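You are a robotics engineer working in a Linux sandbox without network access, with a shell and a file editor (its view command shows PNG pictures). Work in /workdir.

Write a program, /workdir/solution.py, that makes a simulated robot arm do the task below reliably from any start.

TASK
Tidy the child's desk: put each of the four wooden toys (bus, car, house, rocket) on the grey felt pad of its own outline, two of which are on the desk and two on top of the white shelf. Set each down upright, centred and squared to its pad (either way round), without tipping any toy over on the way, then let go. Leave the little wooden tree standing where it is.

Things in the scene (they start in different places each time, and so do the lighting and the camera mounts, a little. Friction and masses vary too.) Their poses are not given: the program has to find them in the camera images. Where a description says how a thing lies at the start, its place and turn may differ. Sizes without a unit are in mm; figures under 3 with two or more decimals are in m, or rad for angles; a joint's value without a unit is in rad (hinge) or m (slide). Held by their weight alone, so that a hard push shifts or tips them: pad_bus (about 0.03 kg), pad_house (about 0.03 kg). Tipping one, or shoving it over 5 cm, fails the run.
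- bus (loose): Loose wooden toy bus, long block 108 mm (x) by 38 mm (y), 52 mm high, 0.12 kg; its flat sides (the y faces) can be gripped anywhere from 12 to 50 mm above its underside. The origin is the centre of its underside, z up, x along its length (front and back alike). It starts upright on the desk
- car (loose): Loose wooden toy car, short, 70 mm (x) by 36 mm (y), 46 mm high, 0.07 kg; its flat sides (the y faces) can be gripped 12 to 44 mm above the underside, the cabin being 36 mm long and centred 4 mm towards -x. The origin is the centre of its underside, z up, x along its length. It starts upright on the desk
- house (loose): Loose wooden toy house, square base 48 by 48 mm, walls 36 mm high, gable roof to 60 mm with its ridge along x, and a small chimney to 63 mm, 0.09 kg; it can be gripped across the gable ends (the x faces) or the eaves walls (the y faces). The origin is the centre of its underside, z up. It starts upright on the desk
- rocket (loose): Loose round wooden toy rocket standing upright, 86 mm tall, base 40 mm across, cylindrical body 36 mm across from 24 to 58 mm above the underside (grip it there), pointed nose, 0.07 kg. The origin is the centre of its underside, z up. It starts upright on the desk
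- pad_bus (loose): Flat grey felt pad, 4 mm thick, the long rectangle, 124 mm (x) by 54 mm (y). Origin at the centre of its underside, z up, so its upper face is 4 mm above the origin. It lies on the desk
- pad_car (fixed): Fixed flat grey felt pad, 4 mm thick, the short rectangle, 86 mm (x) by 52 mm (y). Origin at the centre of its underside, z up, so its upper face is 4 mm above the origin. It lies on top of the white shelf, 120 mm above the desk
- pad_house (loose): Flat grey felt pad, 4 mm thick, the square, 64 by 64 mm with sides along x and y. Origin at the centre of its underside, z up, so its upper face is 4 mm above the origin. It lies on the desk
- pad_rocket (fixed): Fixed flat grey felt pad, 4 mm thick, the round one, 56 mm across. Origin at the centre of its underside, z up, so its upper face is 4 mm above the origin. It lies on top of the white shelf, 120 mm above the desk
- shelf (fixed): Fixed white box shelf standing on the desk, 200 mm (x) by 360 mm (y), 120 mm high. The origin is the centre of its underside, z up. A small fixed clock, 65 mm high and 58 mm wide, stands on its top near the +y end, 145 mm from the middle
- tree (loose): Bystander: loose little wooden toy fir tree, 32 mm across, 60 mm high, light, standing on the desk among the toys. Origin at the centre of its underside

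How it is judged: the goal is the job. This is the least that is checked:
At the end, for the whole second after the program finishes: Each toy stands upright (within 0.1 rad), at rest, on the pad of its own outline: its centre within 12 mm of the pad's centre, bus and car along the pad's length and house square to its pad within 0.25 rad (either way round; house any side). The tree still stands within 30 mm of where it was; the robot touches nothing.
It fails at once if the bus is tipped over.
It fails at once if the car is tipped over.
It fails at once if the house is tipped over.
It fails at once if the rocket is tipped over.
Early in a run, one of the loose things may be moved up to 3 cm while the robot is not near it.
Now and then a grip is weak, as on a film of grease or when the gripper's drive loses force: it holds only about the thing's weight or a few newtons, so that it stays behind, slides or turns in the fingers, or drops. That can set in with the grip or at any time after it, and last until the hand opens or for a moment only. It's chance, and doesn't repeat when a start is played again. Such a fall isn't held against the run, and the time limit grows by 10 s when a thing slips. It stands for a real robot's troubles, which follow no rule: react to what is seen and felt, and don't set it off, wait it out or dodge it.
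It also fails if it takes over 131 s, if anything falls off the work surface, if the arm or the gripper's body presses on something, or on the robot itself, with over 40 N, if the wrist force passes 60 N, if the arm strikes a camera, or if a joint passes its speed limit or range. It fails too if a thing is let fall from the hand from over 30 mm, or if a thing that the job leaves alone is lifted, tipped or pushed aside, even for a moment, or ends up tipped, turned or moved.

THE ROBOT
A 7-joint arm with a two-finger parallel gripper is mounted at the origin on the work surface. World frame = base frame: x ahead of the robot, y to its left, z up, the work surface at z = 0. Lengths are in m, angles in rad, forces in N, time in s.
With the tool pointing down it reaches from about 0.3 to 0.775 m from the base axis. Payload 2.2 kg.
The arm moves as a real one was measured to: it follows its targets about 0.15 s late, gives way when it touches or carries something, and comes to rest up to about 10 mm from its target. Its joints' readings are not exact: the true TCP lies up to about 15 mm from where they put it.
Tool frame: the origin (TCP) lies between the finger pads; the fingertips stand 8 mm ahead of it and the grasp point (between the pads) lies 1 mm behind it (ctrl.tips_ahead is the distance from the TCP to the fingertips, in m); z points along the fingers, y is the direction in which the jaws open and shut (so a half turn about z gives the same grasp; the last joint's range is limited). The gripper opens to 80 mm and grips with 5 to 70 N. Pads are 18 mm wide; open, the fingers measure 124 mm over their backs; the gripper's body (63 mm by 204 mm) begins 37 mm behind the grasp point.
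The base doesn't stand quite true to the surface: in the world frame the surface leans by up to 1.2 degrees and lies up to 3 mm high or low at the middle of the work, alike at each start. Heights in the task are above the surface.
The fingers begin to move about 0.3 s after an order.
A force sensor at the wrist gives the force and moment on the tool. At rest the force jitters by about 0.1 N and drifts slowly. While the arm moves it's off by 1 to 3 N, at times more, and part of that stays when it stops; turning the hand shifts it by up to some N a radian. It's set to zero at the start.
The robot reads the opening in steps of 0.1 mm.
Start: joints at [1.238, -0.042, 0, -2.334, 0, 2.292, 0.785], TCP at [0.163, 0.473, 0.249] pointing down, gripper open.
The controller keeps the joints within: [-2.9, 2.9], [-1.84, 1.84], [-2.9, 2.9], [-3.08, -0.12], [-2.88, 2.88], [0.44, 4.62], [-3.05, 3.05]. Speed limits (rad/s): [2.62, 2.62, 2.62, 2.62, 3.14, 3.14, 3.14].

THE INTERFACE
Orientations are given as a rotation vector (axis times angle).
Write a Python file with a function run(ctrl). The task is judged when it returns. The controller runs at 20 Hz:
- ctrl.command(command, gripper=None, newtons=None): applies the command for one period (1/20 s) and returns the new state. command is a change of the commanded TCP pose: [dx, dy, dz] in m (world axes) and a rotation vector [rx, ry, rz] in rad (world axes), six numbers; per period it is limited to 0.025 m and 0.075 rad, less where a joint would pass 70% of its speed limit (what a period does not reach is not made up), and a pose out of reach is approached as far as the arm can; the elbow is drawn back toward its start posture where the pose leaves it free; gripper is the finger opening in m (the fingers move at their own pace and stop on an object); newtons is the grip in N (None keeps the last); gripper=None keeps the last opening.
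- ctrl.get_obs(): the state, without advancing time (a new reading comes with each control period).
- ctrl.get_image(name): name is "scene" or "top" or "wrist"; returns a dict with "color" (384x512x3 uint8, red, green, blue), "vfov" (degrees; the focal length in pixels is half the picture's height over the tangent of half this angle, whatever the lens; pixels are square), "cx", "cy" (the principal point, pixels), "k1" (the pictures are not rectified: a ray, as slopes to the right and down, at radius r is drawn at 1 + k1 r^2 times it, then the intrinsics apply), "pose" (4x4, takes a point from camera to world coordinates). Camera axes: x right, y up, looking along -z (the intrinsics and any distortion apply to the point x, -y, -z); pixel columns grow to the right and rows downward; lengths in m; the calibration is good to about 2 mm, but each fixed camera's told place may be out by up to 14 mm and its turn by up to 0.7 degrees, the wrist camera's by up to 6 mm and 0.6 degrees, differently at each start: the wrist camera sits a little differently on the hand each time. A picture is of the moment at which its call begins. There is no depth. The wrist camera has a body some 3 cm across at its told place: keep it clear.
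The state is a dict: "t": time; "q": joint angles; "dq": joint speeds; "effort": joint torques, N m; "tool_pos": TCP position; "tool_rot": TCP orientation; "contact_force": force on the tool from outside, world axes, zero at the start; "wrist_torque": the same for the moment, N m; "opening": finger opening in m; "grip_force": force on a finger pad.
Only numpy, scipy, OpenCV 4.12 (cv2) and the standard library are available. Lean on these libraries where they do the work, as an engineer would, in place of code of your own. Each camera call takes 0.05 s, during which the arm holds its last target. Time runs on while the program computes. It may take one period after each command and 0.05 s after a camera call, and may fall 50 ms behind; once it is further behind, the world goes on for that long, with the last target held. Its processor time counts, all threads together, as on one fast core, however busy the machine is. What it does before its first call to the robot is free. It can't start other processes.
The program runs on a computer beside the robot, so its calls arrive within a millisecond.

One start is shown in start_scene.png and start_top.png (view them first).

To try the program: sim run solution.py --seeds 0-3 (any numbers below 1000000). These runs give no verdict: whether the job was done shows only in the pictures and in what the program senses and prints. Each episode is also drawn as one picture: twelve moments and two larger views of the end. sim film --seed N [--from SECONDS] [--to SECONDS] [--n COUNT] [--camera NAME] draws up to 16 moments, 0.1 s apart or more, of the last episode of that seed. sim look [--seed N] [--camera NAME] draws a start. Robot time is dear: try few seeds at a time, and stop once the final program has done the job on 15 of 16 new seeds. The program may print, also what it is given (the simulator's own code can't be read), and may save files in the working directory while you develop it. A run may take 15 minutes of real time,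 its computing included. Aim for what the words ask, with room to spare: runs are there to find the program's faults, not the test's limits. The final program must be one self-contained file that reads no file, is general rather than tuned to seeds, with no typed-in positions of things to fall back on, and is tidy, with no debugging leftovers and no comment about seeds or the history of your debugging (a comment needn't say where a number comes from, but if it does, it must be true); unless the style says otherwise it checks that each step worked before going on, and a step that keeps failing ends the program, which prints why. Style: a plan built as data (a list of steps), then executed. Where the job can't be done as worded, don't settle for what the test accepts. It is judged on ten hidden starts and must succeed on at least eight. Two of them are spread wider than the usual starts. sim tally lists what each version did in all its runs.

View /workdir/start_scene.png

View /workdir/start_top.png

```bash
cd /workdir; ls -la; sim --help; sim run --help; sim look --help; sim film --help; nproc; python3 -c "import numpy,scipy,cv2;print(numpy.__version__,scipy.__version__,cv2.__version__)"; pip list 2>/dev/null
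```

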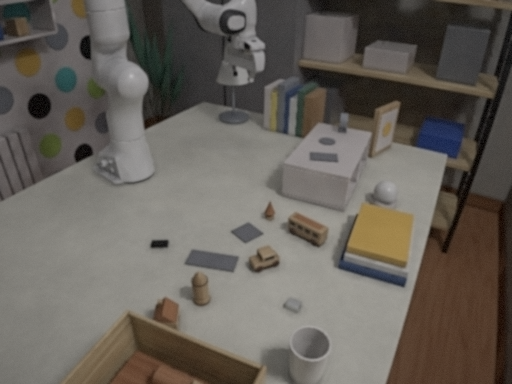

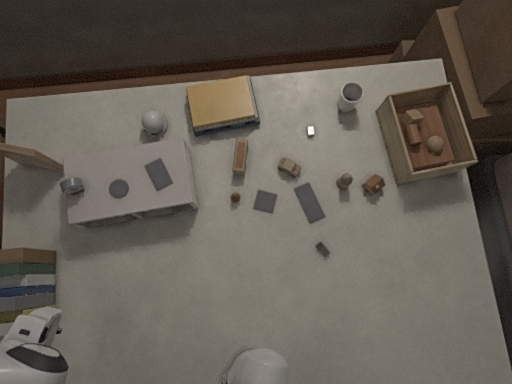

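```text
total 512
drwxr-xr-x  3 agent agent   4096 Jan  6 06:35 .
drwxr-xr-x 23 root  root    4096 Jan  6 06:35 ..
drwxr-xr-x  2 agent agent   4096 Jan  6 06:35 pics
-rw-r--r--  1 agent agent 251757 Jan  1  1970 start_scene.png
-rw-r--r--  1 agent agent 255187 Jan  1  1970 start_top.png
usage: sim [-h] {run,look,film,tally} ...

positional arguments:
  {run,look,film,tally}

options:
  -h, --help            show this help message and exit
usage: sim run [-h] [--seeds SEEDS] [--film] program

positional arguments:
  program

options:
  -h, --help     show this help message and exit
  --seeds SEEDS
  --film
usage: sim look [-h] [--seed SEED] [--camera CAMERA]

options:
  -h, --help       show this help message and exit
  --seed SEED
  --camera CAMERA
usage: sim film [-h] [--seed SEED] [--from START] [--to STOP] [--n N]
                [--camera CAMERA]

options:
  -h, --help       show this help message and exit
  --seed SEED
  --from START
  --to STOP
  --n N
  --camera CAMERA
4
2.3.5 1.16.1 4.12.0
```

```bash
cd /workdir; for s in 1 2 3; do sim look --seed $s; done; sim look --seed 1 --camera wrist; ls pics; sim tally
```

```text
picture: /workdir/pics/look_1.png
picture: /workdir/pics/look_2.png
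picture: /workdir/pics/look_3.png
picture: /workdir/pics/look_4.png
look_1.png
look_2.png
look_3.png
look_4.png
no runs yet
```

View /workdir/pics/look_1.png

View /workdir/pics/look_2.png

View /workdir/pics/look_3.png

View /workdir/pics/look_4.png

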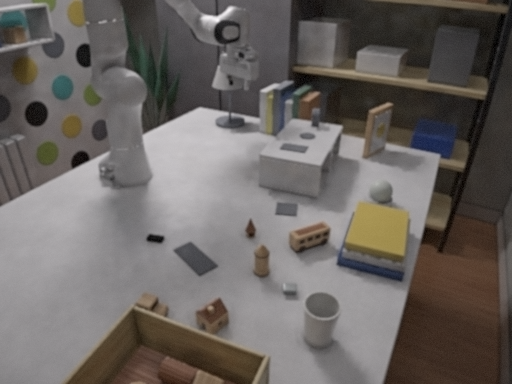

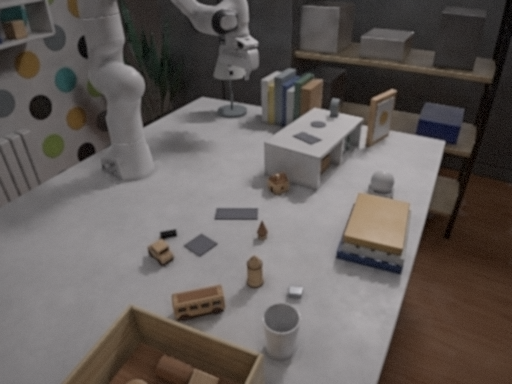

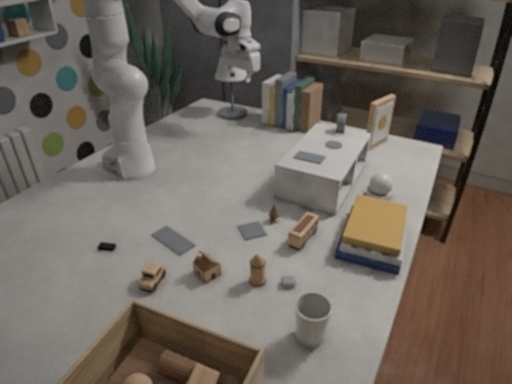

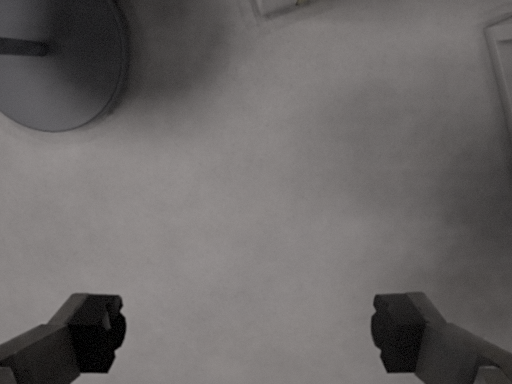

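```bash
cd /workdir; mkdir -p data; cat > probe.py <<'E'
import numpy as np, pickle, time, cv2
from scipy.spatial.transform import Rotation as R
def run(ctrl):
    np.set_printoptions(precision=4,suppress=True)
    o=ctrl.get_obs(); print(o, ctrl.tips_ahead, [a for a in dir(ctrl) if not a.startswith('_')])
    rec=[];log=[]
    def snap(n):
        im=ctrl.get_image(n); im=dict(im); im['name']=n; im['obs']=ctrl.get_obs(); rec.append(im); return im
    for n in ('top','scene','wrist'):
        im=snap(n); print(n,{k:v for k,v in im.items() if k not in('color','obs')})
    P=np.array(o['tool_pos']); Q=R.from_rotvec(o['tool_rot'])
    T=np.eye(4);T[:3,:3]=Q.as_matrix();T[:3,3]=P
    print(np.linalg.inv(T)@im['pose'])
    st=[P,Q]
    def move(p,yaw,v=.3):
        q=R.from_euler('z',yaw)*R.from_euler('x',np.pi)
        dp=np.array(p)-st[0]; dr=(q*st[1].inv()).as_rotvec()
        n=int(max(np.linalg.norm(dp)/v,np.linalg.norm(dr)/1.0)*1.5*20)+2
        s=np.linspace(0,1,n+1); s=3*s*s-2*s**3
        for d in np.diff(s):
            log.append(ctrl.command(np.r_[dp*d,dr*d]))
        st[0]=np.array(p);st[1]=q
        for i in range(14): log.append(ctrl.command(np.zeros(6)))
        o=log[-1]
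        print(o['t'],p,np.array(o['tool_pos'])-p,(R.from_rotvec(o['tool_rot'])*q.inv()).as_rotvec(),np.array(o['q']),np.array(o['contact_force']))
    move([.2,.45,.36],1.238)
    for p,y in (([.45,.25,.36],0),([.45,.0,.33],0),([.45,-.22,.33],0),([.45,-.22,.18],0),([.45,-.05,.18],0)):
        move(p,y); snap('wrist')
    snap('top');snap('scene')
    pickle.dump((rec,log),open('data/p_%d.pkl'%(time.time()*10%1e7),'wb'))
E
sim run probe.py --seeds 1; ls data
```

```text
seed 1: ran (12.95 s)
  peaks (forces smoothed over 0.04 s; joint_speed as a share of its limit): {'wrist_N': 2.26, 'joint_speed': 0.22}
  printed:
    {'t': 0.0, 'q': array([ 1.2379, -0.0424,  0.0001, -2.3364,  0.    ,  2.2924,  0.7854]), 'dq': array([-0.0012,  0.0001,  0.0013,  0.0009,  0.0008,  0.0006,  0.0005]), 'effort': array([ -0.3443, -27.103 ,  -0.3711,  21.0477,   0.4764,   2.3776,
             0.0489]), 'tool_pos': array([0.1631, 0.4718, 0.2486]), 'tool_rot': array([ 2.5579,  1.8223, -0.0021]), 'contact_force': array([0., 0., 0.]), 'wrist_torque': array([ 0.004 , -0.009 ,  0.0027]), 'grip_force': 0.0, 'opening': 0.08054599999999999} 0.008 ['MotionError', 'command', 'get_image', 'get_obs', 'tips_ahead']
    top {'vfov': 52.252473380844116, 'cx': 252.71229821954736, 'cy': 188.8681771194602, 'k1': 0.012660316672055028, 'pose': array([[-0.0197,  0.9827, -0.184 ,  0.2976],
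           [-0.9997, -0.0225, -0.0134, -0.044 ],
           [-0.0173,  0.1837,  0.9828,  1.2395],
           [ 0.    ,  0.    ,  0.    ,  1.    ]]), 'name': 'top'}
    scene {'vfov': 54.55483322311927, 'cx': 255.33024351074715, 'cy': 195.51027221836574, 'k1': -0.10148936006182768, 'pose': array([[ 0.8798, -0.245 ,  0.4074,  0.9308],
           [ 0.4754,  0.4449, -0.759 , -0.813 ],
           [ 0.0046,  0.8614,  0.5079,  0.61  ],
           [ 0.    ,  0.    ,  0.    ,  1.    ]]), 'name': 'scene'}
    wrist {'vfov': 58.62397374917729, 'cx': 257.4145546454745, 'cy': 193.40086736793464, 'k1': -0.07259433835334737, 'pose': array([[ 0.9451,  0.3094,  0.1053,  0.1856],
           [-0.3268,  0.8958,  0.3013,  0.5365],
           [-0.0011, -0.3191,  0.9477,  0.3327],
           [ 0.    ,  0.    ,  0.    ,  1.    ]]), 'name': 'wrist'}
    [[-0.0002  0.9482  0.3176  0.0684]
     [ 1.     -0.0002  0.0011  0.0001]
     [ 0.0011  0.3176 -0.9482 -0.0842]
     [ 0.      0.      0.      1.    ]]
    1.5 [0.2, 0.45, 0.36] [-0.0007  0.0017 -0.0006] [ 0.0191  0.0007 -0.0172] [ 1.1974 -0.195  -0.0425 -2.2082 -0.      2.0306  0.7202] [-0.0043 -0.0406  0.1061]
    4.15 [0.45, 0.25, 0.36] [-0.0015 -0.0005 -0.0014] [ 0.0056 -0.0115  0.0139] [ 0.7042 -0.1355 -0.1884 -2.1427 -0.0289  2.0222  1.3014] [-0.5203  0.1146 -0.1362]
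    6.25 [0.45, 0.0, 0.33] [ 0.0007  0.0008 -0.0016] [-0.0108  0.0263 -0.013 ] [ 0.2936 -0.2858 -0.2719 -2.3609 -0.0967  2.0564  0.8781] [-0.7116  0.3538  0.2657]
    8.2 [0.45, -0.22, 0.33] [-0.0038  0.0022  0.0002] [-0.013   0.008  -0.0089] [-0.1076 -0.1606 -0.3289 -2.2345 -0.0765  2.0792  0.3991] [-0.5032  0.176   0.0272]
    9.8 [0.45, -0.22, 0.18] [-0.0019  0.0016 -0.0033] [-0.0063  0.0232 -0.0076] [-0.2505  0.0957 -0.1986 -2.38    0.0051  2.4556  0.3407] [-0.7623  0.0143  0.423 ]
    11.5 [0.45, -0.05, 0.18] [ 0.0014  0.0022 -0.0034] [0.0053 0.0239 0.0131] [-0.1336 -0.017   0.0276 -2.5246  0.0051  2.4833  0.6623] [-0.5042 -0.0217 -0.1429]
seed 1 drawn, picture: /workdir/pics/film_1_1.png
1 run
p_2173730.pkl
```

```bash
cd /workdir; cat > v.py <<'E'
import pickle,sys,cv2,numpy as np
rec,log=pickle.load(open(sys.argv[1],'rb'))
ims=[r['color'][:,:,::-1] for r in rec if r['name']=='wrist']
cv2.imwrite('v.png',np.vstack([np.hstack(ims[:3]),np.hstack(ims[3:6])]))
t=[r['color'][:,:,::-1] for r in rec if r['name']=='top'][0]
cv2.imwrite('t.png',cv2.resize(t,None,fx=3,fy=3,interpolation=cv2.INTER_CUBIC))
E
python3 v.py data/p_*.pkl
```

View /workdir/v.png

View /workdir/t.png

View /workdir/pics/film_1_1.png

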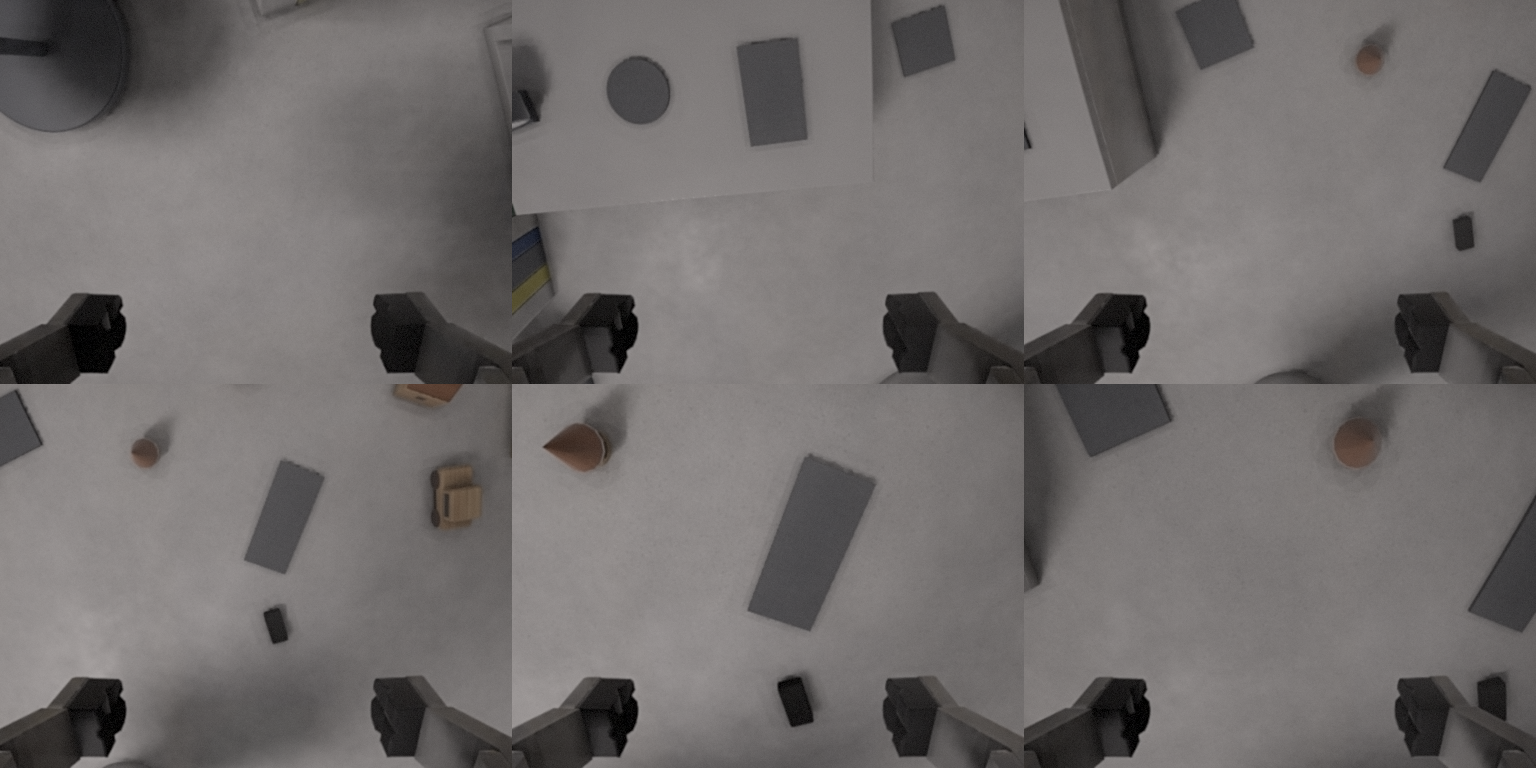

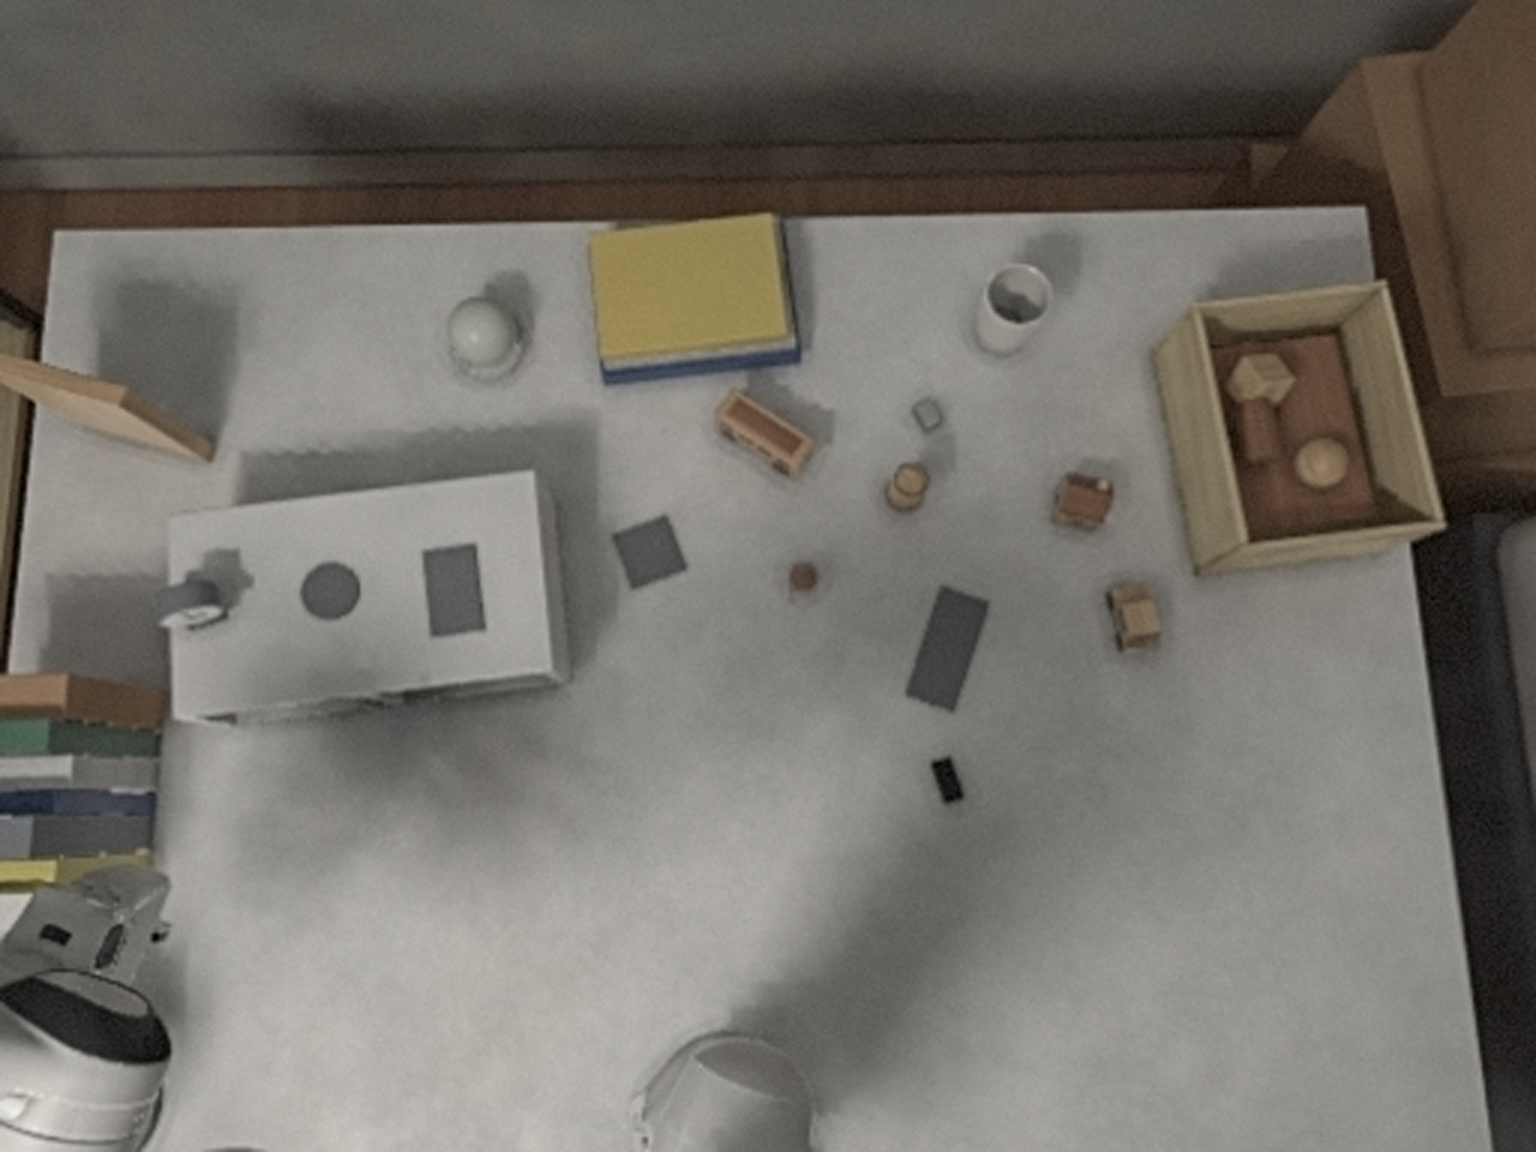

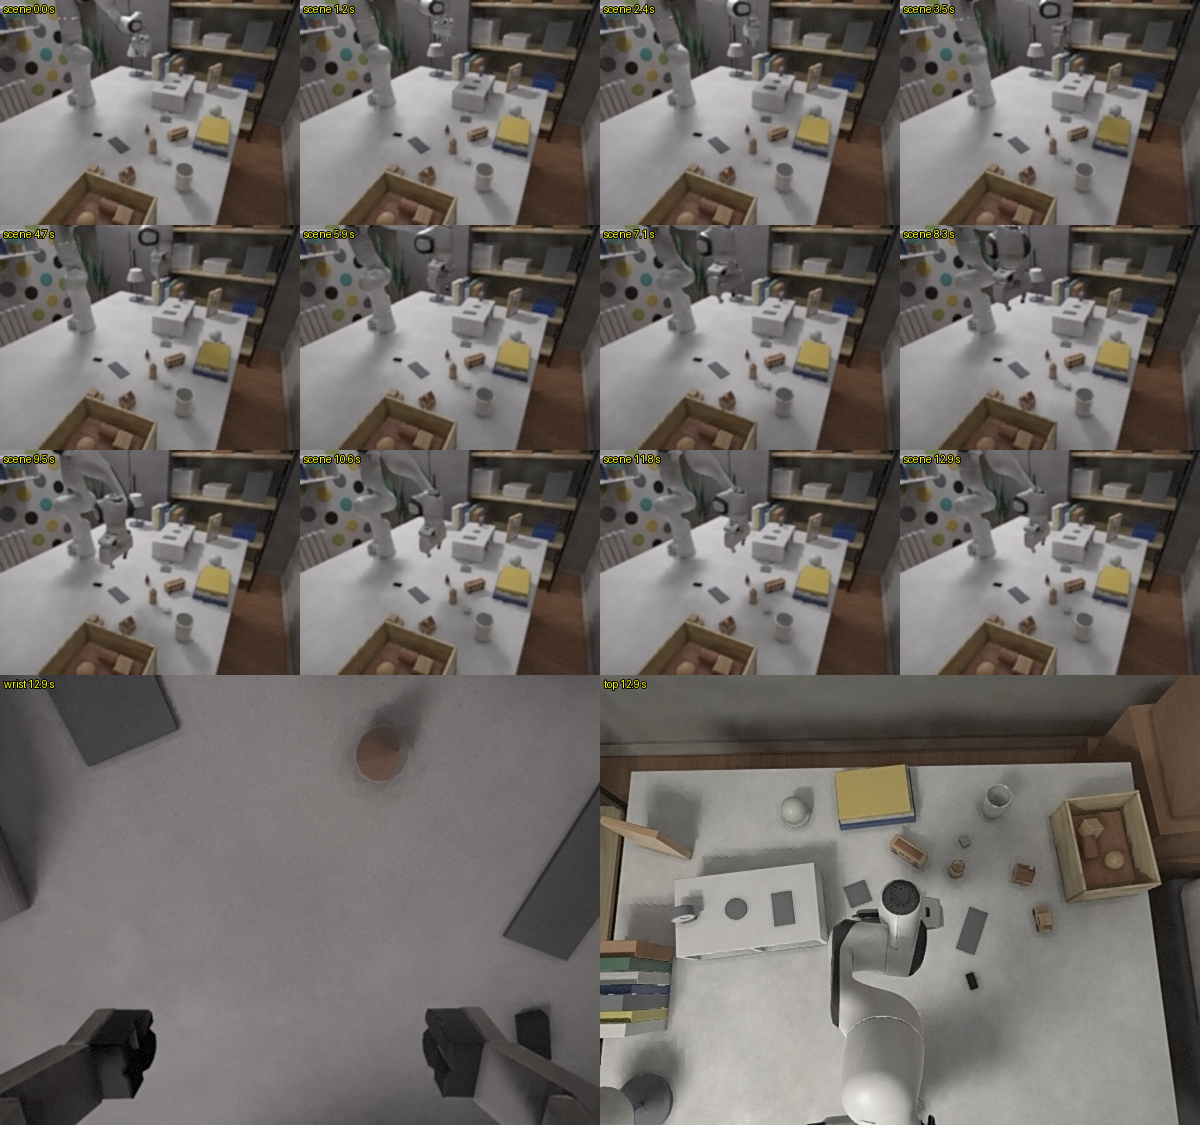

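```bash
cd /workdir; mkdir -p looks; time (for s in $(seq 10 33); do f=$(sim look --seed $s --camera top | awk '{print $2}'); mv $f looks/top_$s.png; done); python3 - <<'E'
import cv2,numpy as np
for k in range(2):
    ims=[]
    for s in range(10+12*k,22+12*k):
        im=cv2.imread(f'looks/top_{s}.png')[60:310,40:480]; im=cv2.resize(im,None,fx=1.4,fy=1.4,interpolation=cv2.INTER_CUBIC); cv2.putText(im,str(s),(5,20),0,.7,(0,255,255),2); ims.append(im)
    cv2.imwrite(f'm{k}.png',np.vstack([np.hstack(ims[i:i+3]) for i in range(0,12,3)]))
E
```

View /workdir/m0.png

View /workdir/m1.png

```text

real	0m31.516s
user	0m0.651s
sys	0m0.173s
```

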